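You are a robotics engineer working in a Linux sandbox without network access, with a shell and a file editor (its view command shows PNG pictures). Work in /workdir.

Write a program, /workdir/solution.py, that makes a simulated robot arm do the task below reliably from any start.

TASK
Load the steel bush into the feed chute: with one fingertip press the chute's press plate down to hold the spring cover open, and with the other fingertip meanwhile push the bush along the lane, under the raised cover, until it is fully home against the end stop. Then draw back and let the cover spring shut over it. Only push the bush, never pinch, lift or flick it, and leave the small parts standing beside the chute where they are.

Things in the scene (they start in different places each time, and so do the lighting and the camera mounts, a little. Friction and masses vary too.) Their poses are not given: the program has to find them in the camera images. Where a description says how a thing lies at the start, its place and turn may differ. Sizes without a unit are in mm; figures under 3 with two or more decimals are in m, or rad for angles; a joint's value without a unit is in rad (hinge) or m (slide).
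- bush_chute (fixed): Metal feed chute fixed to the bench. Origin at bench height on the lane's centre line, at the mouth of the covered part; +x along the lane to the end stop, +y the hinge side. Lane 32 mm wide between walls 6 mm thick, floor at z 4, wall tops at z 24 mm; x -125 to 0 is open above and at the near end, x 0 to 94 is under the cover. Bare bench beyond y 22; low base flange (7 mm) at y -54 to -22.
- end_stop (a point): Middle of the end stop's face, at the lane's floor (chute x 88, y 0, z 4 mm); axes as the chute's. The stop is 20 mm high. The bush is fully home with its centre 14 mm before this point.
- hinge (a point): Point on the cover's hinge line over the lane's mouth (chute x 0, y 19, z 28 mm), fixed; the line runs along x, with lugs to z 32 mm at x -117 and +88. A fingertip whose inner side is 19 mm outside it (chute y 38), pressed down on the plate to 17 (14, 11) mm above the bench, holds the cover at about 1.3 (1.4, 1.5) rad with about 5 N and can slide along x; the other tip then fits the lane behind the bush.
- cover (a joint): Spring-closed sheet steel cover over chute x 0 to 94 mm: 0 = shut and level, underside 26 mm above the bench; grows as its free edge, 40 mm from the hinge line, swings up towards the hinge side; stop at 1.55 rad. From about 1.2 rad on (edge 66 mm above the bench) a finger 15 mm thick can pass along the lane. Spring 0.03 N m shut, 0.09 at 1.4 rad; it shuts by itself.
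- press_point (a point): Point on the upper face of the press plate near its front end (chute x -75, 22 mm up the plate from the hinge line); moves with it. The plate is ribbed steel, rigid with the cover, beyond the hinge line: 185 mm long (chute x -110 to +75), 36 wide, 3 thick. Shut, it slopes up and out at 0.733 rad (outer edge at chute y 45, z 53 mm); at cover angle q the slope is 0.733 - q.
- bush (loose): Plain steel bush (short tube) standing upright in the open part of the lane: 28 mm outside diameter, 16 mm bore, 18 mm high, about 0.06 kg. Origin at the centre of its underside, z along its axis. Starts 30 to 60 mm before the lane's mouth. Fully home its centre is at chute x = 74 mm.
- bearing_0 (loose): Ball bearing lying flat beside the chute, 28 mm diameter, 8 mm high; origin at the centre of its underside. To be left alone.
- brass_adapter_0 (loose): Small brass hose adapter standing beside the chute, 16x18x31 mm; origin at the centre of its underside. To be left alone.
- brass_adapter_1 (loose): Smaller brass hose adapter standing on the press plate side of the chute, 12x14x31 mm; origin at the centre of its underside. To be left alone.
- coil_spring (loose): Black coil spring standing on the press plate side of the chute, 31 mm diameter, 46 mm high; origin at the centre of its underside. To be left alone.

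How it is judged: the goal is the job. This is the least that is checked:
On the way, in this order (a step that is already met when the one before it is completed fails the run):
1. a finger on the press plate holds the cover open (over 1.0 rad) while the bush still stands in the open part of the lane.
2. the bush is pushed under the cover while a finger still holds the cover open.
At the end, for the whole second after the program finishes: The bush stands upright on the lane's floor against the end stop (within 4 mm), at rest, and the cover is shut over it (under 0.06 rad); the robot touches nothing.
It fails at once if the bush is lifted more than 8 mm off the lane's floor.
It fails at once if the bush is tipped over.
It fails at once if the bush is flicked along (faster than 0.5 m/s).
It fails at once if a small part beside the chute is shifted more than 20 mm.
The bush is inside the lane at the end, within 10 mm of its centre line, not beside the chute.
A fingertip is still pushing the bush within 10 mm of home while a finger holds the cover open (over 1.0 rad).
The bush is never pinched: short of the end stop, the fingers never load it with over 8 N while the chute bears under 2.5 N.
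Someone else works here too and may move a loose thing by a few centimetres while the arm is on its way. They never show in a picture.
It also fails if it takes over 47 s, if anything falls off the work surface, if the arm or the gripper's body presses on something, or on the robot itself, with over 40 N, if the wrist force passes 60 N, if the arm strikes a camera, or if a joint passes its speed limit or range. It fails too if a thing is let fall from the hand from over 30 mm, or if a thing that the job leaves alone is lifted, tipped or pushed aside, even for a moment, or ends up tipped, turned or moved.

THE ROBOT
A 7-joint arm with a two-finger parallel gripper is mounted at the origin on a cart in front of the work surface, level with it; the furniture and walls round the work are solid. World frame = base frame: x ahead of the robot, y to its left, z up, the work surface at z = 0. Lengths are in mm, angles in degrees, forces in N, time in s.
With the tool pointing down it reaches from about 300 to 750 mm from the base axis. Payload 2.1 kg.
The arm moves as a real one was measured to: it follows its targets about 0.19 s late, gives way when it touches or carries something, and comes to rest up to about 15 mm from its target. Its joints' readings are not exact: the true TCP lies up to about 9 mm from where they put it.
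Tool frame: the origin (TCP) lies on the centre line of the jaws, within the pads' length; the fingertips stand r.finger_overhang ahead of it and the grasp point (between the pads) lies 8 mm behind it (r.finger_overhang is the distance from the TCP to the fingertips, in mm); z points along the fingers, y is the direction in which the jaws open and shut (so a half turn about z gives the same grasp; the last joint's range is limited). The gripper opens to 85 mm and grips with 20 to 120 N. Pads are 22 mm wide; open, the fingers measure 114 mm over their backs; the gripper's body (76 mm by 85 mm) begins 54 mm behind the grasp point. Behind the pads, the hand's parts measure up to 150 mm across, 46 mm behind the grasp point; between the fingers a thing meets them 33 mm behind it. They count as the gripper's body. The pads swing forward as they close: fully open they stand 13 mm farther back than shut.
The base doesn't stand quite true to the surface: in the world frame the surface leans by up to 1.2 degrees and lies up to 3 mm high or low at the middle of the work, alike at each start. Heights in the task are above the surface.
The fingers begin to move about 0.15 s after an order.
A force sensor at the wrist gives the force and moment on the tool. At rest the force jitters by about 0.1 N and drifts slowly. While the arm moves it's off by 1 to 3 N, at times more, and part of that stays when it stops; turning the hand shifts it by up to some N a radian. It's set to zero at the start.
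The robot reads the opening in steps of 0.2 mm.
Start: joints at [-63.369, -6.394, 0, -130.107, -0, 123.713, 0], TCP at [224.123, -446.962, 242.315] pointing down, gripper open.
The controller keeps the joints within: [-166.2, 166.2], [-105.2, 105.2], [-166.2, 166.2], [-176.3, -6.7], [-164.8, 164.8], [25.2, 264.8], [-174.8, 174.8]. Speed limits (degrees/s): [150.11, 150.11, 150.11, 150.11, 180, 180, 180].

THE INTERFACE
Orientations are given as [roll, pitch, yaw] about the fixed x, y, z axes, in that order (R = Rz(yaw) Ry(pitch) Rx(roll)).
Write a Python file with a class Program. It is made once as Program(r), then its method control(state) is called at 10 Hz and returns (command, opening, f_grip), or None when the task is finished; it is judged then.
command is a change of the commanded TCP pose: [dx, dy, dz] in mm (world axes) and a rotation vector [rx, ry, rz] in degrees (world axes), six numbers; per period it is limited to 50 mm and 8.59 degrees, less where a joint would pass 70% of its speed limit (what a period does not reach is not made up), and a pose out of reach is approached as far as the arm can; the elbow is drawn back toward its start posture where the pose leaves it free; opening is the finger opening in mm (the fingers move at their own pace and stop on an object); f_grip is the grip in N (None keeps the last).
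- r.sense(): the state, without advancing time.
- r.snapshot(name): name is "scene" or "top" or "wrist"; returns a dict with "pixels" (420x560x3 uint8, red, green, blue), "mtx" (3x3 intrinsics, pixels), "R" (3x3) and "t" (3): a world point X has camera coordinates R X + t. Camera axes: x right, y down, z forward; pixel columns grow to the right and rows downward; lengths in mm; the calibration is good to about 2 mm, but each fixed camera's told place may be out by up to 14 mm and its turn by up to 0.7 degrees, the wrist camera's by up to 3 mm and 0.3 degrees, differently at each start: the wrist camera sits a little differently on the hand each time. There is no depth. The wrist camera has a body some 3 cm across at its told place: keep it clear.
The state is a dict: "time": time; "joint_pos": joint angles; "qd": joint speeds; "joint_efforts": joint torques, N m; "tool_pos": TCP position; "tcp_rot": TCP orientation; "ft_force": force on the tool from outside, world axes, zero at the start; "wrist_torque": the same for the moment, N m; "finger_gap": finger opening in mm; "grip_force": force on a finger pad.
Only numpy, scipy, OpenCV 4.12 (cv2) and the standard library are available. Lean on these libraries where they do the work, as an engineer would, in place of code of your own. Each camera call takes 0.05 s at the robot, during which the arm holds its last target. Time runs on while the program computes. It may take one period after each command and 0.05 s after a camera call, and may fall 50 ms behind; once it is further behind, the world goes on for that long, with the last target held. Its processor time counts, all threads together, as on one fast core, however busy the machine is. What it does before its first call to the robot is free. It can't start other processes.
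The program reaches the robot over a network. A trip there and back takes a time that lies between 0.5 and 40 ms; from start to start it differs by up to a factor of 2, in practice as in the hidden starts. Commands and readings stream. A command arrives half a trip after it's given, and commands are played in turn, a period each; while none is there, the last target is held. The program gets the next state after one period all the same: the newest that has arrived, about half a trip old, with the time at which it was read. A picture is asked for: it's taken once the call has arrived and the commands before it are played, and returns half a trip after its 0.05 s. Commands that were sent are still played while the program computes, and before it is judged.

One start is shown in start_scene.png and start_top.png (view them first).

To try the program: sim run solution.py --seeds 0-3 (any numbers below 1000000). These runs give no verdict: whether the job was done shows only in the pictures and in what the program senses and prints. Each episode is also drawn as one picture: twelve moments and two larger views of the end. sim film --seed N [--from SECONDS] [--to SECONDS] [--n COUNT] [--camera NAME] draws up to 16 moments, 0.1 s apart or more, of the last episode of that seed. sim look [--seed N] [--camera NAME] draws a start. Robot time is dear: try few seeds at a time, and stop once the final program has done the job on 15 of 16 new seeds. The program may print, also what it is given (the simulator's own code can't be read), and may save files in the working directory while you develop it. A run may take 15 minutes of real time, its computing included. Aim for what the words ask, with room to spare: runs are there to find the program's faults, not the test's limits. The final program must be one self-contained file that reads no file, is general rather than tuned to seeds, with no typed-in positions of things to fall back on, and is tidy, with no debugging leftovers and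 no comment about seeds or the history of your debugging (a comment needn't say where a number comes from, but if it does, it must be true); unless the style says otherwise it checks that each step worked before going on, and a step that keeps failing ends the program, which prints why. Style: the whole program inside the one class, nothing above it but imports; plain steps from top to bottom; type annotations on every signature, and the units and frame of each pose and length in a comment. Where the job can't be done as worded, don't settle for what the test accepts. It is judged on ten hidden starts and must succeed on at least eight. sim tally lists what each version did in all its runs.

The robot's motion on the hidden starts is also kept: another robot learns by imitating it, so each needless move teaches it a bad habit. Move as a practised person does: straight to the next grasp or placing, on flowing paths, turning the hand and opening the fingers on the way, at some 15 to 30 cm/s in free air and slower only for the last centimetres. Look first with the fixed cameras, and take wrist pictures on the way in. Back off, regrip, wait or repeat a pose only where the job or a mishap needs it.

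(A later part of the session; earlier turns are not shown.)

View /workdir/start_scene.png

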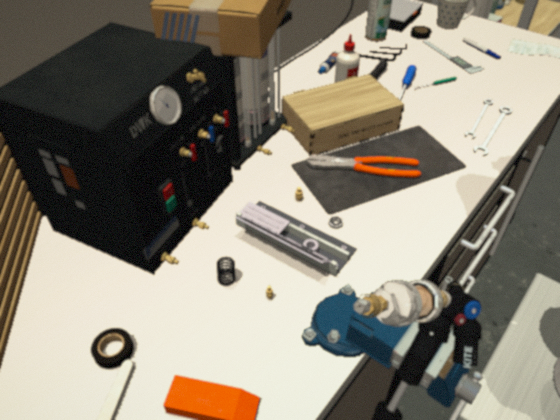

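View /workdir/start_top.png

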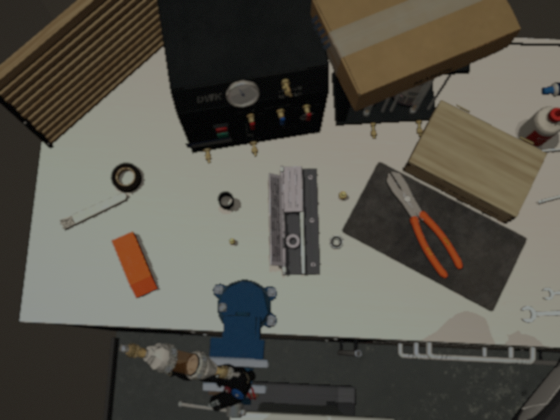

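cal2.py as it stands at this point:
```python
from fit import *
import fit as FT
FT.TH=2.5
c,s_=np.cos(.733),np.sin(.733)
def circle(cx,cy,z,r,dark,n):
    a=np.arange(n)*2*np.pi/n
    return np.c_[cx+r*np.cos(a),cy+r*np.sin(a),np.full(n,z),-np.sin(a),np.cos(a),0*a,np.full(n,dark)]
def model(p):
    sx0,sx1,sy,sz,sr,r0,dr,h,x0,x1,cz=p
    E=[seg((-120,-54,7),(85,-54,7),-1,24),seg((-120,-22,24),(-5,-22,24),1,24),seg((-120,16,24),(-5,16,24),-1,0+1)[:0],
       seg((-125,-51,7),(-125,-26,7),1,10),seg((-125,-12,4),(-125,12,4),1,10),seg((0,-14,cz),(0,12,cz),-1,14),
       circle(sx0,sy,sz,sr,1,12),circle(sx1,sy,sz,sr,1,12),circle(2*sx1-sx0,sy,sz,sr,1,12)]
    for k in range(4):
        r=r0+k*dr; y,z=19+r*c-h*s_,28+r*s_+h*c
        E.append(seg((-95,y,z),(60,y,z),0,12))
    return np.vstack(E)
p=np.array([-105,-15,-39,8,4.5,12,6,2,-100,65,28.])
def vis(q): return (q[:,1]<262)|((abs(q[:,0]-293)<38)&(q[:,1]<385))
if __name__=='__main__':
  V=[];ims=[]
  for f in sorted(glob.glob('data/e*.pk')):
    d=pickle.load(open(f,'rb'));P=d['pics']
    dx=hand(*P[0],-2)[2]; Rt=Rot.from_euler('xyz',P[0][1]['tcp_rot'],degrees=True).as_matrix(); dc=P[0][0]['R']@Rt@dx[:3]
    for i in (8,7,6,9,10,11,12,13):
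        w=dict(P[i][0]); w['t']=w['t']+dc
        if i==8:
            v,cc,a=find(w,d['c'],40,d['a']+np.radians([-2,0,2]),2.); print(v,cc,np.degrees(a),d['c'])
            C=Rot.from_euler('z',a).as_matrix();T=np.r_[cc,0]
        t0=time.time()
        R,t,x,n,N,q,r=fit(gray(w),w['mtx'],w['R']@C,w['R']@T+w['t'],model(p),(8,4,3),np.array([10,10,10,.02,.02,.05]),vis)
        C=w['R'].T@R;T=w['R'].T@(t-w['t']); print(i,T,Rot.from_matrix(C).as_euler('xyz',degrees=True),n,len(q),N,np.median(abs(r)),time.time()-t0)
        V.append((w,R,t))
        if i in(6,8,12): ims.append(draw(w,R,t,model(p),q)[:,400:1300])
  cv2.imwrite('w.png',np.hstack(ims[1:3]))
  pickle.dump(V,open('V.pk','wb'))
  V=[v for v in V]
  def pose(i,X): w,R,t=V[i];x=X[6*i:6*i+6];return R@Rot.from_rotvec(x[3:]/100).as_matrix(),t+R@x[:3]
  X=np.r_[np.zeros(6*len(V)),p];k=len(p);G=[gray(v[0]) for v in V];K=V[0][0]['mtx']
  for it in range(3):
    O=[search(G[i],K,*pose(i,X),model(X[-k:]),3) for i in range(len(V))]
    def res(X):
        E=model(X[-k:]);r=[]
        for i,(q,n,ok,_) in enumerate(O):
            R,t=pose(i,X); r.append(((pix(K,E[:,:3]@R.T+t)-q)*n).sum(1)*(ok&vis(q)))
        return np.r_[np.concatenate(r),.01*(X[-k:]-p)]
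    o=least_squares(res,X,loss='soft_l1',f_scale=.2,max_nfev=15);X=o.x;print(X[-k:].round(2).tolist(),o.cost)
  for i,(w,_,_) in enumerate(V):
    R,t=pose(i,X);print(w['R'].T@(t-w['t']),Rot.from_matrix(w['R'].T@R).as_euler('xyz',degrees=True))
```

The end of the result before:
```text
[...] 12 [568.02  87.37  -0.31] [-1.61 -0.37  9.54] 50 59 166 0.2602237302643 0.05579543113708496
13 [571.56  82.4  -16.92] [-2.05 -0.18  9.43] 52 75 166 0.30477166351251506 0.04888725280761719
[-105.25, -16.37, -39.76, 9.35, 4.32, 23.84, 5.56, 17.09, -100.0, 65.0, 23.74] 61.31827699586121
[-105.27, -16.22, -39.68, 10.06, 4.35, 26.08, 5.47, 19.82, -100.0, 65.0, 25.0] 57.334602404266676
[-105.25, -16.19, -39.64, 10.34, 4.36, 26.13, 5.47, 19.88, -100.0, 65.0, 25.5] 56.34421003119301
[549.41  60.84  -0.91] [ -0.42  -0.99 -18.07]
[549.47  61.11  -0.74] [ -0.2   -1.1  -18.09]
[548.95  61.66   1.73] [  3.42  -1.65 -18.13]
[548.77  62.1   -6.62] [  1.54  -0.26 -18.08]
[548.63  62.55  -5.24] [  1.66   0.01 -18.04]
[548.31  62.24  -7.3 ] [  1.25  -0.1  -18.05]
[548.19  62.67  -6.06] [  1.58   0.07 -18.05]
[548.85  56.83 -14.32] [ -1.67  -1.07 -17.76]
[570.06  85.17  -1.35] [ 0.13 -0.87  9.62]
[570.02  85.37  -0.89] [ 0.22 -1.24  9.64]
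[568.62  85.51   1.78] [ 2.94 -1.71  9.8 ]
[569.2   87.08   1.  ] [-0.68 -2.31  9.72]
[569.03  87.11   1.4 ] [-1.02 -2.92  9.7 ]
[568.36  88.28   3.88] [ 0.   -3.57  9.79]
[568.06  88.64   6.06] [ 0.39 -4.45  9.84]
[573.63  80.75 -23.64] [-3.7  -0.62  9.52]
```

```bash
cd /workdir; sed -i 's/^TH=.*/TH=2.8/; s/seg((-11,/seg((-10,/g; s/,(-11,/,(-10,/g; s/(11,y/(10,y/g' fit.py; sed -i 's/FT.TH=2.5/FT.TH=2.8/' cal2.py; cat > cal3.py <<'E'
from cal2 import *
p=np.array([-105,-15.5,-39,8,4.4,12,6,2,-100,65,27.5])
V=[]
for f in sorted(glob.glob('data/e*.pk')):
    d=pickle.load(open(f,'rb'));P=d['pics']
    dx=hand(*P[0],-2)[2]; Rt=Rot.from_euler('xyz',P[0][1]['tcp_rot'],degrees=True).as_matrix(); dc=P[0][0]['R']@Rt@dx[:3];print(dx)
    for i in (6,7,8,9,10,11,12,13):
        w=dict(P[i][0]); w['t']=w['t']+dc
        if i==6:
            v,cc,a=find(w,d['c'],40,d['a']+np.radians([-2,0,2]),2)
            C=Rot.from_euler('z',a).as_matrix();T=np.r_[cc,0]
        E=model(p);E=E[E[:,6]!=0]
        R,t,x,n,N,q,r=fit(gray(w),w['mtx'],w['R']@C,w['R']@T+w['t'],E,(10,5,3),np.array([10,10,10,.002,.002,.05]),vis)
        C=w['R'].T@R;T=w['R'].T@(t-w['t'])
        rr=np.arange(4,44,.1);xs=np.arange(-95,-20,2.) if i<13 else np.arange(-20,40,2.)
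        X=np.stack(np.broadcast_arrays(xs[:,None],19+rr*c-1.5*s_,28+rr*s_+1.5*c),-1)
        u=pix(w['mtx'],X@R.T+t).astype(np.float32);pr=cv2.remap(gray(w),u[...,0],u[...,1],1).mean(0)
        from scipy.signal import find_peaks
        print(i,T,Rot.from_matrix(C).as_euler('xyz',degrees=True),n,len(q),'eye',-R.T@t,rr[find_peaks(-pr,prominence=10)[0]])
E
python3 cal3.py
```

```text
[ 2.61 -1.27 -0.41  0.   -0.    0.  ]
6 [549.19  60.77   1.88] [ -0.01  -0.01 -18.1 ] 87 105 eye [-129.15  -40.59  325.27] [12.5 18.2 24.2 30.1]
7 [549.97  60.69  -3.45] [ -0.02  -0.01 -18.14] 75 95 eye [-119.79    1.43  325.1 ] [13.  19.  25.  31.1]
8 [549.92  60.36  -3.37] [ -0.03  -0.01 -18.18] 78 93 eye [-117.7     4.24  324.45] [12.9 18.9 25.  31. ]
9 [549.18  60.96  -8.98] [ -0.03  -0.01 -18.18] 46 56 eye [-138.66   25.41  272.79] [14.2 20.3 26.4 32.6]
10 [549.05  60.77  -8.73] [ -0.03  -0.01 -18.23] 42 53 eye [-142.17   28.14  260.13] [14.3 20.5 26.6 32.8]
11 [548.76  61.07  -8.76] [ -0.02  -0.01 -18.2 ] 40 50 eye [-142.61   27.55  233.29] [14.4 20.6 26.7 32.9]
12 [548.61  60.83  -9.4 ] [ -0.02  -0.01 -18.23] 40 50 eye [-142.29   27.91  226.68] [14.7 21.  27.2 33.3]
13 [548.62  58.62  -9.1 ] [ -0.02  -0.01 -18.33] 36 51 eye [-27.73  33.13 223.08] [14.9 21.1 27.3 33.5]
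[ 0.2  -0.93 -2.19 -0.    0.   -0.  ]
6 [568.8   84.95  -0.72] [ 0.01 -0.01 10.14] 68 89 eye [-157.19  -34.59  325.9 ] [13.6 19.6 25.6 31.6]
7 [570.59  85.34  -3.27] [ 0.02 -0.01  9.58] 76 95 eye [-127.82   -7.12  322.72] [13.3 19.4 25.5 31.5]
8 [570.62  85.21  -3.38] [ 0.02 -0.01  9.6 ] 75 93 eye [-124.54   -5.75  322.15] [13.2 19.4 25.5 31.6]
9 [569.66  87.12  -1.75] [ 0.03 -0.01  9.58] 45 60 eye [-143.93   11.56  262.14] [12.9 19.  25.1 31.1]
10 [569.31  87.36  -1.5 ] [ 0.03 -0.01  9.56] 42 57 eye [-148.13   13.55  251.2 ] [12.9 19.  25.  31.1]
11 [568.66  88.11   0.04] [ 0.02 -0.01  9.55] 36 47 eye [-148.85   12.59  222.49] [12.4 18.4 24.4 30.5]
12 [568.6   88.06  -0.64] [ 0.02 -0.01  9.53] 33 47 eye [-148.48   12.53  216.05] [12.6 18.6 24.7 30.7]
13 [570.03  85.03  -6.32] [ 0.02 -0.02  9.53] 39 49 eye [-32.69  15.33 218.57] [14.6 20.7 27.  33.1]
```

```bash
cd /workdir; cat > cal4.py <<'E'
from cal2 import *
import sys
names='sx0 sx1 sy sz sr r0 dr h cx cz wy fy nx rx0 hr'.split()
p0=np.array([-105,-15.5,-39,8,4.4,13,6,1.7,0,27.5,-22,-54,-125,-102,1.8])
def model(p):
    sx0,sx1,sy,sz,sr,r0,dr,h,cx,cz,wy,fy,nx,rx0,hr=p
    E=[seg((-120,fy,7),(85,fy,7),-1,12),seg((-120,wy,24),(-5,wy,24),1,24),
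       seg((nx,-51,7),(nx,-26,7),1,10),seg((nx,-12,4),(nx,12,4),1,10),seg((cx,-14,cz),(cx,12,cz),-1,14)]
    for x in (sx0,sx1,2*sx1-sx0): E+=[circle(x,sy,sz,sr,1,16)]
    for k in range(4):
        r=r0+k*dr; y,z=19+r*c-h*s_,28+r*s_+h*c
        E.append(seg((-95,y,z),(60,y,z),0,12))
    return np.vstack(E)
gam=float(sys.argv[1])
def gray2(s): return cv2.GaussianBlur((cv2.cvtColor(s['pixels'],cv2.COLOR_RGB2GRAY).astype(np.float32)/255)**gam*255,(0,0),.7)
V=[];X0=[]
for e,f in enumerate(sorted(glob.glob('data/e*.pk'))):
    d=pickle.load(open(f,'rb'));P=d['pics']
    dx=hand(*P[0],-2)[2]; Rt=Rot.from_euler('xyz',P[0][1]['tcp_rot'],degrees=True).as_matrix(); dc=P[0][0]['R']@Rt@dx[:3]
    X0.append([[549.9,60.5,-3,0,0,-18.15],[570.5,85.3,-3,0,0,9.6]][e])
    for i in (5,6,7,8,9,10,11,12,13):
        w=dict(P[i][0]); w['t']=w['t']+dc; V.append((e,w))
k=len(p0);X=np.r_[np.ravel(X0),np.zeros(6*len(V)),p0];K=V[0][1]['mtx'];G=[gray2(w) for e,w in V]
def pose(i,X):
    e,w=V[i];x=X[6*e:6*e+6]+X[12+6*i:18+6*i]
    return w['R']@Rot.from_euler('xyz',x[3:],degrees=True).as_matrix(),w['R']@x[:3]+w['t']
for ww in (4,3,3):
    O=[search(G[i],K,*pose(i,X),model(X[-k:]),ww) for i in range(len(V))]
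    def res(X):
        E=model(X[-k:]);r=[]
        for i,(q,n,ok,_) in enumerate(O):
            R,t=pose(i,X); r.append(((pix(K,E[:,:3]@R.T+t)-q)*n).sum(1)*(ok&vis(q)))
        r=np.concatenate(r)
        return np.r_[r/(1+(r/.4)**2)**.3,(X[12:-k].reshape(-1,6)*[.3,.3,.3,3,3,3]).ravel(),(X[-k:]-p0)*np.array([.01]*8+[3,.3,3,.01,3,1,1])]
    o=least_squares(res,X,max_nfev=10);X=o.x;print(dict(zip(names,X[-k:].round(2).tolist())),o.cost)
print(X[:12].reshape(-1,6));print(X[12:-k].reshape(-1,6))
r=o.fun[:len(V)*len(model(p0))].reshape(len(V),-1);r[r==0]=np.nan
print(np.nanmedian(r,0))
E
python3 cal4.py 1 2>/dev/null & python3 cal4.py 2.2 > o2 2>/dev/null; wait; head -5 o2
```

```text
{'sx0': -105.03, 'sx1': -14.64, 'sy': -40.2, 'sz': 9.07, 'sr': 4.29, 'r0': 13.93, 'dr': 6.1, 'h': 1.87, 'cx': 0.03, 'cz': 28.49, 'wy': -22.0, 'fy': -54.53, 'nx': -125.03, 'rx0': -102.0, 'hr': 1.8} 76.53829679675292
{'sx0': -105.04, 'sx1': -14.65, 'sy': -40.45, 'sz': 9.35, 'sr': 4.39, 'r0': 13.26, 'dr': 6.18, 'h': 0.82, 'cx': 0.07, 'cz': 27.9, 'wy': -22.0, 'fy': -54.62, 'nx': -125.07, 'rx0': -102.0, 'hr': 1.8} 59.43874963512366
{'sx0': -105.03, 'sx1': -14.64, 'sy': -40.46, 'sz': 9.37, 'sr': 4.4, 'r0': 13.29, 'dr': 6.19, 'h': 0.83, 'cx': 0.07, 'cz': 27.82, 'wy': -22.0, 'fy': -54.63, 'nx': -125.07, 'rx0': -102.0, 'hr': 1.8} 63.08124268245265
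[[549.47  62.22  -2.52   2.26  -1.3  -18.03]
 [569.99  86.31  -4.87   1.61  -1.4    9.73]]
[[-1.44  0.22  0.39 -0.06  0.04 -0.07]
 [ 0.39 -0.25  0.25 -0.01 -0.05 -0.06]
 [ 0.85 -0.74 -0.05 -0.03 -0.02 -0.07]
 [ 0.77 -1.02 -0.04 -0.    0.01 -0.08]
 [ 0.23  0.52 -0.27 -0.01 -0.    0.02]
 [ 0.13  0.6   0.26  0.02 -0.    0.03]
 [-0.19  0.92  0.14  0.03 -0.    0.03]
 [-0.32  1.01  0.24  0.03  0.    0.08]
 [-0.42 -1.27 -0.91  0.04  0.    0.13]
 [-2.53  0.3   1.23 -0.07  0.02 -0.02]
 [-0.4  -0.29  2.87  0.01  0.03  0.  ]
 [ 0.59 -0.34  2.45 -0.1   0.04 -0.08]
 [ 0.61 -0.48  2.34 -0.08  0.06 -0.06]
 [-0.08  1.42  3.07  0.    0.02  0.04]
 [-0.34  1.67  3.01 -0.08  0.05  0.06]
 [ 1.22 -1.13 -8.17  0.16 -0.11 -0.07]
 [ 1.04 -1.01 -8.18  0.15 -0.11 -0.03]
 [-0.11 -0.13  1.39 -0.    0.01  0.16]]
[-0.58 -0.12  0.12  0.2   0.13 -0.56  0.03  0.09 -0.29  0.15 -0.42 -0.65  0.01 -0.   -0.01 -0.01 -0.01  0.04  0.02  0.04  0.05 -0.    0.04  0.01  0.06  0.02  0.05  0.05  0.05 -0.01 -0.08  0.04  0.01
  0.06 -0.04 -0.04  0.01 -0.03  0.04  0.05  0.04  0.05  0.1   0.01  0.05  0.14 -0.1  -0.06 -0.04 -0.01 -0.02 -0.02 -0.04 -0.   -0.07 -0.14 -0.16 -0.11 -0.11 -0.08 -0.05 -0.01 -0.01 -0.01 -0.01  0.06
  0.08  0.12  0.14  0.21  0.18  0.22  0.15 -0.01 -0.14 -0.08  0.07  0.05  0.2   0.2   0.04  0.01 -0.03 -0.12 -0.06  0.08  0.01  0.03  0.04 -0.01 -0.07 -0.14 -0.14  0.01  0.1   0.07  0.   -0.02 -0.19
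 -0.16 -0.16 -0.04 -0.08  0.02 -0.03 -0.19 -0.49 -0.41 -0.4  -0.14  0.04  0.08  0.06 -0.08  0.04 -0.18 -0.21 -0.06  0.04  0.03 -0.01  0.06  0.08  0.01 -0.01  0.   -0.05 -0.02  0.01 -0.05  0.02 -0.04
 -0.01 -0.03  0.   -0.03  0.11  0.02  0.04 -0.05  0.06 -0.04 -0.02 -0.05  0.01  0.05  0.05  0.03 -0.23  0.06 -0.04  0.09  0.04 -0.01  0.01  0.12  0.02 -0.07  0.03 -0.03 -0.06 -0.   -0.11 -0.09  0.55
  0.15]
{'sx0': -104.91, 'sx1': -14.61, 'sy': -40.54, 'sz': 8.66, 'sr': 4.18, 'r0': 13.35, 'dr': 6.12, 'h': 1.78, 'cx': 0.05, 'cz': 28.22, 'wy': -22.0, 'fy': -54.93, 'nx': -125.05, 'rx0': -102.0, 'hr': 1.8} 87.92996740033136
{'sx0': -104.93, 'sx1': -14.65, 'sy': -40.79, 'sz': 9.29, 'sr': 4.28, 'r0': 13.0, 'dr': 6.2, 'h': 1.07, 'cx': 0.08, 'cz': 27.96, 'wy': -22.0, 'fy': -55.17, 'nx': -125.08, 'rx0': -102.0, 'hr': 1.8} 66.66988752310755
{'sx0': -104.92, 'sx1': -14.69, 'sy': -40.77, 'sz': 9.23, 'sr': 4.27, 'r0': 12.9, 'dr': 6.19, 'h': 0.99, 'cx': 0.08, 'cz': 27.81, 'wy': -22.0, 'fy': -55.09, 'nx': -125.08, 'rx0': -102.0, 'hr': 1.8} 68.29399343723368
[[549.47  62.57  -2.01   2.34  -1.33 -18.02]
 [569.72  86.71  -4.     1.77  -1.34   9.73]]
```

```bash
cd /workdir; cat > solution.py <<'E'
from collections import deque
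from collections.abc import Generator, Iterator
from typing import Any

import cv2
import numpy as np
from scipy.optimize import least_squares
from scipy.spatial.transform import Rotation


class Program:
    """Presses the chute's cover open with one fingertip and pushes the bush home with the other.

    Lengths are in mm, angles in rad, forces in N, times in s. Frames: world (the arm's base),
    chute (x along the lane, y to the hinge side, z up from the bench) and tool (origin at the TCP).
    "The tips" is the point midway between the two fingertips' ends.
    A view is a snapshot whose R, t take world points (mm) into the camera's frame.
    An edge table has a row per point: place (3, mm), direction (3) and shade. Shade is +1 or -1
    for darker on the right or left hand of the direction as pictured, and 0 for a dark line.
    """

    Command = tuple[np.ndarray, float, float]  # pose change (world, mm and degrees), mm, N
    Step = Generator[Command, None, bool]  # yields a command each period, returns its success

    PERIOD = 0.1  # s
    LAG = 0.31  # s from giving a target until the readings show the arm there
    GAP = 35.0  # mm between the pads: one tip on the plate, the other mid-lane
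    GRIP = 20.0  # N
    TIP_SETBACK = 1.2  # mm by which the tips stand behind their shut place at GAP
    TIPS_Y = 20.0  # mm, chute frame
    PRESS_Z = 14.0  # mm, chute frame: height of the tips that holds the cover at about 1.4 rad
    REACH = 25.0  # mm along the lane from the tips to the centre of a bush they touch
    RUN_UP = 10.0  # mm left between pad and bush on the way down
    REARMOST_X = -113.0  # mm, chute frame: any farther back the tip would miss the plate
    HOME_X = 74.0  # mm, chute frame: the bush's centre against the end stop
    CLEAR_X = -26.0  # mm, chute frame: tips here are out of the cover's swing
    ATTEMPTS = 3

    def __init__(self, r: Any) -> None:
        cv2.setNumThreads(1)
        self.r = r
        self.state: dict = {}
        self.tip = np.array([0, 0, r.finger_overhang - self.TIP_SETBACK])  # tips, tool frame, mm
        self.chute_pos = np.zeros(3)  # world, mm
        self.chute_rot = Rotation.identity()  # chute to world
        self.bush_x = np.nan  # chute frame, mm
        self.camera_shift = np.zeros(3)  # correction of the wrist camera's t, camera frame, mm
        self.hand_mask = np.zeros((0, 0), np.uint8)  # wrist pixels hidden by the hand
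        self.lead: deque = deque(maxlen=4)  # last path points, averaged to round the corners
        self.sent = np.zeros(6)  # all poses of the path: tips (world, mm), turn since start (rad)
        self.start_rot = Rotation.identity()  # tool to world
        self.trail: deque = deque(maxlen=10)  # time (s), then the tips' target (world, mm)
        self.trim = np.zeros(3)  # world, mm: added to the target against sag and joint friction
        self.trim_gain = 0.0
        self.script = self.load_chute()

    def control(self, state: dict) -> Command | None:
        self.state = state
        return next(self.script, None)

    # ---------------------------------------------------------------- the job

    def load_chute(self) -> Iterator[Command]:
        if not self.survey():
            print("Stopped: the top camera does not show the chute with a bush in its lane.")
            return
        self.calibrate_wrist_camera()
        self.begin_path()
        yield from self.glide([self.press_x() + 15, -40, 185], 280)

        for _ in range(self.ATTEMPTS):
            if (yield from self.come_in()) and (yield from self.press_plate()):
                break
            yield from self.glide([self.tips()[0], self.TIPS_Y, 170], 150)
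        else:
            print("Stopped: could not get a tip onto the plate and the other behind the bush.")
            yield from self.settle()
            return

        home = yield from self.push_bush()
        yield from self.draw_back()
        if not home:
            print("Stopped: the bush did not reach the end stop.")
        elif not self.cover_is_shut():
            print("Stopped: the bush is home, but the cover is not seen shut.")
        else:
            print("Done: the bush is home and the cover is shut.")

    def come_in(self) -> Step:
        """Curves down to just over the plate, correcting the aim from wrist pictures."""
        yield from self.glide([self.press_x() + 5, self.TIPS_Y, 140], 180)
        seen = self.look(search=True)
        self.trim_gain = 0.25
        for height, speed in ((95, 130), (68, 80)):  # chute frame, mm; mm/s
            yield from self.glide([self.press_x(), self.TIPS_Y, height], speed)
            seen = self.look(search=not seen)
            if not seen and height < 90:
                print("The wrist camera does not show the chute and the bush.")
                return False
        if self.bush_x - self.REACH < self.REARMOST_X + 2:
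            print("The bush stands too far back for a tip to get behind it.")
            return False
        yield from self.glide([self.press_x(), self.TIPS_Y, 55], 70)
        return True

    def press_plate(self) -> Step:
        """Presses the plate down, which lowers the other tip into the lane behind the bush."""
        free = self.force()
        for command in self.glide([self.press_x(), self.TIPS_Y, self.PRESS_Z], 50):
            yield command
        for _ in range(15):
            if (self.force() - free)[2] > 15:
                break
            if self.tips()[2] < self.PRESS_Z + 12:
                return True
            yield self.advance(self.lead[-1])
        print("A tip is blocked on its way down.")
        self.halt()
        return False

    def push_bush(self) -> Step:
        """Slides along the plate until the end stop is felt through the bush."""
        home = self.HOME_X - self.REACH  # the tips' x with the bush home, chute frame, mm
        drag = deque(maxlen=8)  # N against the push while the bush still slides freely
        for x, speed in ((self.bush_x - self.REACH + 3, 40), (home - 10, 80), (home + 15, 20)):
            for command in self.glide([x, self.TIPS_Y, self.PRESS_Z], speed):
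                yield command
                short, resistance = home - self.tips()[0], -self.force()[0]
                if short > 5:
                    drag.append(resistance)
                if resistance > np.median(drag) + (4 if short < 5 else 12):
                    self.halt()
                    return abs(short) < 5
        return False

    def draw_back(self) -> Iterator[Command]:
        """Slides out from under the cover, then rises so that the plate lets it down gently."""
        yield from self.glide([self.CLEAR_X, self.TIPS_Y, self.PRESS_Z], 110)
        yield from self.glide([self.CLEAR_X - 10, self.TIPS_Y, 55], 90)
        self.trim_gain = 0.0
        yield from self.glide([self.CLEAR_X - 15, self.TIPS_Y, 115], 160)
        yield from self.settle()

    def press_x(self) -> float:
        """Where the tips come down: chute x, mm."""
        return max(self.bush_x - self.REACH - self.RUN_UP, self.REARMOST_X)

    # ---------------------------------------------------------------- motion

    def tool_rot(self) -> Rotation:
        """Measured turn from the tool frame to the world frame."""
        return Rotation.from_euler("xyz", self.state["tcp_rot"], degrees=True)

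    def tips_world(self) -> np.ndarray:
        """Measured place of the tips: world, mm."""
        return self.state["tool_pos"] + self.tool_rot().apply(self.tip)

    def tips(self) -> np.ndarray:
        """Measured place of the tips: chute frame, mm."""
        return self.chute_rot.inv().apply(self.tips_world() - self.chute_pos)

    def force(self) -> np.ndarray:
        """Force on the tool: chute axes, N."""
        return self.chute_rot.inv().apply(self.state["ft_force"])

    def begin_path(self) -> None:
        self.start_rot = self.tool_rot()
        self.sent = np.r_[self.tips_world(), 0, 0, 0]
        self.lead.extend([self.sent] * self.lead.maxlen)

    def glide(self, place: list[float], speed: float) -> Iterator[Command]:
        """Leads the tips to a place (chute frame, mm) at speed (mm/s), turning the hand square
        to the lane on the way. The arm trails the lead, so it flows on into the next glide."""
        yaw = self.chute_rot.as_euler("xyz")[2]
        turn = Rotation.from_euler("xyz", [np.pi, 0, yaw]) * self.start_rot.inv()
        start = self.lead[-1]
        goal = np.r_[self.chute_pos + self.chute_rot.apply(place), turn.as_rotvec()]
        periods = max(1, round(np.linalg.norm((goal - start)[:3]) / speed / self.PERIOD))
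        for pose in np.linspace(start, goal, periods + 1)[1:]:
            yield self.advance(pose)

    def advance(self, pose: np.ndarray) -> Command:
        """One period's command toward a path pose (tips: world, mm; turn since start: rad)."""
        now = self.state["time"]
        if self.trim_gain:
            trail = np.array(self.trail)
            due = [np.interp(now - self.LAG, trail[:, 0], axis) for axis in trail[:, 1:].T]
            error = np.clip(due - self.tips_world(), -4, 4)
            self.trim = np.clip(self.trim + self.trim_gain * error, -15, 15)
        self.lead.append(pose)
        target = np.mean(self.lead, axis=0)
        self.trail.append(np.r_[now, target[:3]])
        target[:3] += self.trim
        turn = Rotation.from_rotvec(target[3:]) * Rotation.from_rotvec(self.sent[3:]).inv()
        command = np.r_[target[:3] - self.sent[:3], turn.as_rotvec(degrees=True)]
        self.sent = target
        return command, self.GAP, self.GRIP

    def halt(self) -> None:
        """Drops the part of the path that the arm has not followed yet."""
        here = np.r_[self.tips_world(), self.sent[3:]]
        self.lead.extend([here] * self.lead.maxlen)
        self.trail.clear()
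        self.trail.append(np.r_[self.state["time"], here[:3]])

    def settle(self) -> Iterator[Command]:
        """Lets the arm catch up with the end of the path."""
        for _ in range(self.lead.maxlen + 1):
            yield self.advance(self.lead[-1])

    # ---------------------------------------------------------------- looking

    def survey(self) -> bool:
        """Finds the chute roughly, anywhere in reach, and the bush in it, from the top camera."""
        view = self.r.snapshot("top")
        self.chute_pos = np.array([525.0, 0, 0])  # middle of the arm's reach, world, mm
        self.match_outline(view, 260, np.radians(np.arange(-180, 180, 5)), 4)
        score = self.match_outline(view, 12, np.radians(np.arange(-4, 5)), 2)
        return score > 0.45 and self.find_bush(view, np.zeros(view["pixels"].shape[:2], np.uint8))

    def calibrate_wrist_camera(self) -> None:
        """Finds how the wrist camera really sits from the open pads in its picture."""
        view = self.r.snapshot("wrist")
        rot, pos = self.tool_rot(), self.state["tool_pos"]
        self.hand_mask = np.zeros(view["pixels"].shape[:2], np.uint8)
        pads = self.pad_edges(self.state["finger_gap"], self.r.finger_overhang - 13)
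        _, seen, share = self.fit_edges(view, rot, pos, pads, (16, 8, 4, 3), [5, 5, 5, 1e-4, 1e-4, 3e-3])
        if share > 0.5 and np.linalg.norm(seen - pos) < 6:
            self.camera_shift = view["R"] @ (seen - pos)
        else:
            print("The pads are not seen clearly: the wrist camera's told place is used.")

        # The working hand hides what lies below the tips, but for the slot between the pads.
        view["t"] = view["t"] + self.camera_shift
        corners = self.tip + [[-13, 0, 0], [11, self.GAP / 2 - 1, 0], [11, 1 - self.GAP / 2, 0], [45, 0, 0]]
        tips, left, right, palm = self.project(view, rot, pos, corners).astype(int)
        self.hand_mask[tips[1]:] = 1
        self.hand_mask[:palm[1], left[0]:right[0]] = 0

    def wrist_view(self) -> dict:
        view = self.r.snapshot("wrist")
        return {**view, "t": view["t"] + self.camera_shift}

    def look(self, search: bool) -> bool:
        """Updates the chute's pose and the bush's place from a wrist picture."""
        view = self.wrist_view()
        before = self.chute_rot, self.chute_pos
        if search:
            self.match_outline(view, 40, np.radians([-2, 0, 2]), 2)
        rot, pos, share = self.fit_edges(view, self.chute_rot, self.chute_pos, self.chute_edges(),
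                                         (10, 5, 3) if search else (7, 3), [5, 5, 5, 0.004, 0.004, 0.02])
        if share < 0.55:
            self.chute_rot, self.chute_pos = before
            return False
        self.chute_rot, self.chute_pos = rot, pos
        return self.find_bush(view, self.hand_mask)

    def cover_is_shut(self) -> bool:
        """The chute's edges, the plate's ribs among them, only fit with the cover shut."""
        _, _, share = self.fit_edges(self.wrist_view(), self.chute_rot, self.chute_pos,
                                     self.chute_edges(), (7, 3), [5, 5, 5, 0.004, 0.004, 0.02])
        return share > 0.65

    def match_outline(self, view: dict, span: float, turns: np.ndarray, cell: float) -> float:
        """Moves the chute's pose to the best match of its outline within span (mm) and the given
        turns (rad), on a plan of the picture with cell mm per pixel. Returns the correlation."""
        level = 18  # height of the plan, world, mm
        corner = np.array([-140, -70])  # the pattern's first pixel, chute frame, mm
        faces = ((-125, 94, -54, 22, 6, 50),  # x from, to, y from, to, z (chute frame, mm), grey
                 (-125, 94, -22, -16, 24, 200), (-125, 94, 16, 22, 24, 140), (0, 94, -21, 19, 28, 180))
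        grey = self.grey(view)
        eye = -view["R"].T @ view["t"]  # world, mm
        to_picture = view["mtx"] @ np.c_[view["R"][:, :2], view["R"][:, 2] * level + view["t"]]
        margin = int(span / cell)
        best = -1.0, self.chute_rot, self.chute_pos
        for yaw in self.chute_rot.as_euler("xyz")[2] + turns:
            rot = Rotation.from_euler("z", yaw)
            over = rot.inv().apply(eye - self.chute_pos)[:2]  # chute frame, mm
            pattern = np.full((int(110 / cell), int(250 / cell)), 200, np.uint8)
            for x0, x1, y0, y1, z, shade in faces:
                face = np.array([[x0, y0], [x1, y0], [x1, y1], [x0, y1]])
                face = over + (face - over) * (eye[2] - level) / (eye[2] - z)
                cv2.fillConvexPoly(pattern, np.int32((face - corner) / cell * 16), shade, cv2.LINE_AA, 4)
            to_world = np.eye(3)
            to_world[:2, :2] = rot.as_matrix()[:2, :2] * cell
            to_world[:2, 2] = self.chute_pos[:2] + to_world[:2, :2] @ (corner / cell - margin)
            size = pattern.shape[1] + 2 * margin, pattern.shape[0] + 2 * margin
            plan = cv2.warpPerspective(grey, to_picture @ to_world, size, borderMode=cv2.BORDER_REPLICATE,
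                                       flags=cv2.INTER_LINEAR | cv2.WARP_INVERSE_MAP)
            scores = cv2.matchTemplate(self.slopes(plan), self.slopes(pattern), cv2.TM_CCORR_NORMED)
            _, score, _, pixel = cv2.minMaxLoc(scores)
            if score > best[0]:
                best = score, rot, to_world @ np.r_[pixel - corner / cell, 1] * [1, 1, 0]
        score, self.chute_rot, self.chute_pos = best
        return score

    def find_bush(self, view: dict, hidden: np.ndarray) -> bool:
        """Slides the bush's rim and bore along the open lane to where the picture shows them."""
        ring = np.vstack([self.circle([0, 0, 22], 14, 1, 24), self.circle([0, 0, 22], 8, -1, 16)])
        places = np.mgrid[-112:-8:1.0, -2:3:2.0, 0:1].reshape(3, -1).T  # chute frame, mm
        edges = np.tile(ring, (len(places), 1))
        edges[:, :3] += np.repeat(places, len(ring), axis=0)
        _, _, contrast, shown = self.scan(view, self.grey(view), hidden, self.chute_rot, self.chute_pos,
                                          edges, np.zeros(1))
        votes = (np.clip(contrast[:, 0], -0.15, 0.15) / 0.15 * shown).reshape(len(places), -1).sum(axis=1)
        scores = votes / np.maximum(shown.reshape(len(places), -1).sum(axis=1), len(ring) / 3)
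        if scores.max() < 0.45:
            return False
        self.bush_x = places[scores.argmax(), 0]
        return True

    def fit_edges(self, view: dict, rot: Rotation, pos: np.ndarray, edges: np.ndarray,
                  windows: tuple[int, ...], doubt: list[float]) -> tuple[Rotation, np.ndarray, float]:
        """Fits a body's pose (world, mm) to a wrist view, seeking its edges within ever narrower
        windows (pixels). doubt scales the hold on the given pose (body axes: 3 mm, 3 rad).
        Returns the pose and the share of the unhidden edge points that agree with it."""

        def moved(change: np.ndarray) -> tuple[Rotation, np.ndarray]:
            return rot * Rotation.from_rotvec(change[3:] * doubt[3:]), pos + rot.apply(change[:3] * doubt[:3])

        def misses(change: np.ndarray) -> np.ndarray:
            return ((self.project(view, *moved(change), edges[:, :3]) - found) * normals).sum(axis=1)

        def residuals(change: np.ndarray) -> np.ndarray:
            miss = misses(change)[clear]
            return np.r_[miss / (1 + (6 * miss / window) ** 2) ** 0.35, change]

        grey = self.grey(view)
        ribs = edges[:, 6] == 0
        change = np.zeros(6)
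        for window in windows:
            offsets = np.arange(-window, window + 0.1, 0.25)  # pixels
            pixels, normals, contrast, shown = self.scan(view, grey, self.hand_mask, *moved(change),
                                                         edges, offsets)
            if ribs.any() and window > 3:  # the four ribs vote together, so that none passes for the next
                votes = np.minimum(contrast[ribs] * shown[ribs, None], 0.5).reshape(4, -1, len(offsets))
                contrast[ribs] = np.tile(votes.mean(axis=0), (4, 1))
            peak = np.argmax(contrast * np.exp(-0.25 * (offsets / window) ** 2), axis=1)
            found = pixels + normals * offsets[peak, None]
            clear = shown & (contrast[np.arange(len(edges)), peak] > 0.06)
            change = least_squares(residuals, change, method="lm", ftol=1e-3).x
        share = np.sum(clear & (np.abs(misses(change)) < 1)) / max(shown.sum(), 50)
        return *moved(change), share

    def scan(self, view: dict, grey: np.ndarray, hidden: np.ndarray, rot: Rotation, pos: np.ndarray,
             edges: np.ndarray, offsets: np.ndarray) -> tuple[np.ndarray, ...]:
        """For the edge points of a body at a pose (world, mm): their pixels, their normals, the
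        contrast at the offsets (pixels) along the normals, and which of them are in sight."""
        pixels = self.project(view, rot, pos, edges[:, :3])
        along = self.project(view, rot, pos, edges[:, :3] + edges[:, 3:6]) - pixels
        normals = along[:, ::-1] * [-1, 1] / np.linalg.norm(along, axis=1, keepdims=True)
        before, at, after = (
            cv2.remap(grey, np.float32(pixels[:, None] + normals[:, None] * (offsets[:, None] + side)),
                      None, cv2.INTER_LINEAR, borderMode=cv2.BORDER_REPLICATE) for side in (-1, 0, 1))
        shade = edges[:, 6:]
        contrast = np.where(shade == 0, 2 * (before + after - 2 * at), shade * (before - after))
        shown = cv2.remap(hidden, np.float32(pixels[:, None]), None, cv2.INTER_NEAREST, borderValue=1) == 0
        return pixels, normals, contrast / (at.mean(axis=1, keepdims=True) + 10), shown[:, 0]

    @staticmethod
    def project(view: dict, rot: Rotation, pos: np.ndarray, points: np.ndarray) -> np.ndarray:
        """Pixels of the points (body frame, mm) of a body at a pose (world, mm)."""
        rays = ((rot.apply(points) + pos) @ view["R"].T + view["t"]) @ view["mtx"].T
        return rays[:, :2] / rays[:, 2:]

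    @staticmethod
    def grey(view: dict) -> np.ndarray:
        return cv2.GaussianBlur(np.float32(cv2.cvtColor(view["pixels"], cv2.COLOR_RGB2GRAY)), (0, 0), 0.7)

    @staticmethod
    def slopes(image: np.ndarray) -> np.ndarray:
        """Brightness gradients, evened out so that edges count alike in light and in shadow."""
        log = cv2.GaussianBlur(np.log(np.float32(image) + 10), (0, 0), 1)
        dx, dy = cv2.Sobel(log, -1, 1, 0), cv2.Sobel(log, -1, 0, 1)
        size = np.sqrt(dx * dx + dy * dy + 0.5)
        return cv2.merge([dx / size, dy / size])

    # ---------------------------------------------------------------- shapes

    def chute_edges(self) -> np.ndarray:
        """Edge table of the shut chute: chute frame, mm."""
        edges = [self.line([-120, -54, 7], [85, -54, 7], -1, 14),  # flange's side
                 self.line([-120, -22, 24], [-5, -22, 24], 1, 24),  # wall's top
                 self.line([-125, -51, 7], [-125, -26, 7], 1, 10),  # flange's near end
                 self.line([-125, -12, 4], [-125, 12, 4], 1, 10),  # floor's near end
                 self.line([0, -14, 28], [0, 12, 28], -1, 12)]  # cover's front
        edges += [self.circle([x, -40, 9], 4.3, 1, 12) for x in (-105, -15, 75)]  # screw heads
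        for up in (13, 19, 25, 31):  # ribs, mm up the plate from the hinge line
            _, y, z = Rotation.from_euler("x", 0.733).apply([0, up, 1.5]) + [0, 19, 28]
            edges.append(self.line([-95, y, z], [60, y, z], 0, 14))
        return np.vstack(edges)

    def pad_edges(self, gap: float, tip: float) -> np.ndarray:
        """Edge table of the pads' black facings, gap mm apart and ending at z = tip: tool frame, mm."""
        edges = []
        for side in (1, -1):
            face, back = side * gap / 2, side * (gap / 2 + 2.8)
            edges += [self.line([-8, face, tip], [8, face, tip], side, 14),
                      self.line([-10, back, tip - 3], [-10, back, tip - 32], -side, 14),
                      self.line([-10, face + side, tip], [-10, back, tip], -side, 8),
                      self.line([10, face, tip - 3], [10, face, tip - 12], side, 8)]
        return np.vstack(edges)

    @staticmethod
    def line(start: list[float], end: list[float], shade: int, count: int) -> np.ndarray:
        """Edge table of a straight edge (body frame, mm)."""
        along = np.subtract(end, start) / np.linalg.norm(np.subtract(end, start))
        return np.c_[np.linspace(start, end, count), np.tile([*along, shade], (count, 1))]

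    @staticmethod
    def circle(centre: list[float], radius: float, shade: int, count: int) -> np.ndarray:
        """Edge table of a level circle (body frame, mm); shade +1 is darker outside, seen from above."""
        angle = np.linspace(0, 2 * np.pi, count, endpoint=False)
        cos, sin, zero = np.cos(angle), np.sin(angle), np.zeros(count)
        return np.c_[centre + radius * np.c_[cos, sin, zero], -sin, cos, zero, zero + shade]
E
cat > wrap.txt <<'E'

import pickle, time
Base=Program
class Rec:
    def __init__(s,r): s.r=r; s.finger_overhang=r.finger_overhang; s.pics=[]
    def snapshot(s,n):
        v=s.r.snapshot(n); s.pics.append((n,dict(v),s.p.state)); return v
class Program(Base):
    def __init__(s,r):
        rec=Rec(r); rec.p=s; s.log=[]; s.ev=[]; super().__init__(rec)
    def fit_edges(s,*a):
        o=super().fit_edges(*a); s.ev.append((len(s.r.pics)-1,o[0].as_matrix(),o[1],o[2]))
        print(f"t{s.state['time']:.1f} fit",np.round(o[1],1),np.round(o[0].as_euler('xyz',degrees=True),1),round(o[2],2),'tips',np.round(s.tips())); return o
    def find_bush(s,*a):
        o=super().find_bush(*a); print('  bush',o,s.bush_x); return o
    def halt(s):
        print(f"t{s.state['time']:.1f} halt",np.round(s.tips(),1),np.round(s.force(),1)); super().halt()
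    def control(s,st):
        t=time.process_time(); c=super().control(st)
        s.log.append((st,s.tips(),s.force(),s.trim.copy(),time.process_time()-t,s.sent.copy()))
        if c is None:
            print('shift',np.round(s.camera_shift,1))
            pickle.dump(dict(pics=s.r.pics,log=s.log,ev=s.ev,shift=s.camera_shift,mask=s.hand_mask,rot=s.chute_rot.as_matrix(),pos=s.chute_pos),open(f'/workdir/data/r{s.chute_pos[0]:.0f}_{s.chute_pos[1]:.0f}.pk','wb'))
            print(f'r{s.chute_pos[0]:.0f}_{s.chute_pos[1]:.0f}')
        return c
E
cat > off.py <<'E'
import pickle,glob,numpy as np,time
exec(open('solution.py').read()+open('wrap.txt').read())
for f in sorted(glob.glob('data/e*.pk')):
    d=pickle.load(open(f,'rb'))
    class R:
        finger_overhang=11.;i=0
        def snapshot(s,n): return dict(d['top'] if n=='top' else d['pics'][s.i][0])
    r=R();p=Program(r);p.state=d['pics'][0][1]
    print(p.survey());p.calibrate_wrist_camera();print(p.camera_shift)
    for i in range(5,14):
        r.i=i;p.state=d['pics'][i][1];t=time.time();print(p.look(i==5),round(time.time()-t,3))
E
python3 off.py
```

```text
  bush True -54.0
True
t0.2 fit [ 226.3 -448.5  241.4] [ 1.80e+02  1.00e-01 -6.35e+01] 0.99 tips [-158. -596.  231.]
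[1.27927019 2.61433057 0.32623705]
t2.8 fit [547.   61.2  -2. ] [ -0.   -0.  -17.8] 0.89 tips [ -78. -132.  194.]
  bush True -54.0
True 0.05
t3.4 fit [549.3  61.1  -1.5] [ -0.   -0.1 -18. ] 0.94 tips [-58. -32. 187.]
  bush True -54.0
True 0.028
t3.9 fit [549.9  60.9  -2.8] [  0.   -0.2 -18.1] 0.99 tips [-52.   8. 181.]
  bush True -54.0
True 0.039
t5.0 fit [549.9  60.6  -3.6] [  0.   -0.2 -18. ] 0.99 tips [-50.   9. 182.]
  bush True -54.0
True 0.031
t6.0 fit [549.3  62.1  -4.4] [  0.1  -0.3 -18. ] 0.95 tips [-76.  32. 121.]
  bush True -53.0
True 0.047
t7.1 fit [549.2  62.2  -4.3] [  0.1  -0.3 -18. ] 0.95 tips [-76.  32. 114.]
  bush True -53.0
True 0.036
t8.1 fit [548.8  62.4  -4.1] [  0.2  -0.3 -18.1] 0.95 tips [-77.  32.  84.]
  bush True -58.0
True 0.029
t9.2 fit [548.7  62.7  -4.1] [  0.2  -0.4 -18. ] 0.96 tips [-76.  31.  79.]
  bush True -58.0
True 0.025
t12.2 fit [548.7  60.3  -4.6] [  0.2  -0.5 -17.8] 0.98 tips [45. 33. 78.]
  bush True -55.0
True 0.03
  bush True -50.0
True
t0.2 fit [ 224.9 -446.5  243.3] [ 1.80e+02  1.00e-01 -6.32e+01] 0.99 tips [-430. -462.  231.]
[ 0.93320456  0.7485393  -2.05816358]
t2.8 fit [565.9  84.1  -0.9] [-0.  -0.   9.6] 0.98 tips [-151. -112.  194.]
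  bush False -50.0
False 0.052
t3.4 fit [569.1  85.1  -0.8] [ 0.  -0.1  9.7] 0.87 tips [-84. -32. 186.]
  bush True -49.0
True 0.031
t3.9 fit [570.3  85.6  -2.5] [-0.1 -0.2  9.7] 0.98 tips [-60.  -2. 180.]
  bush True -49.0
True 0.029
t5.0 fit [570.4  85.5  -2.9] [-0.1 -0.2  9.7] 0.99 tips [-59.  -2. 182.]
  bush True -50.0
True 0.028
t6.0 fit [569.7  87.3  -2.2] [-0.1 -0.2  9.7] 1.0 tips [-82.  20. 119.]
  bush True -49.0
True 0.035
t7.1 fit [569.4  87.5  -1.9] [-0.1 -0.3  9.7] 0.99 tips [-85.  18. 112.]
  bush True -49.0
True 0.027
t8.1 fit [569.   88.   -1.7] [ 0.  -0.4  9.7] 0.94 tips [-85.  18.  82.]
  bush True -49.0
True 0.032
t9.2 fit [568.9  88.2  -2.3] [ 0.1 -0.4  9.8] 0.97 tips [-85.  18.  77.]
  bush True -48.0
True 0.027
t12.2 fit [569.5  85.8  -3.1] [ 0.  -0.5 10. ] 0.86 tips [36. 17. 76.]
  bush True -49.0
True 0.044
```

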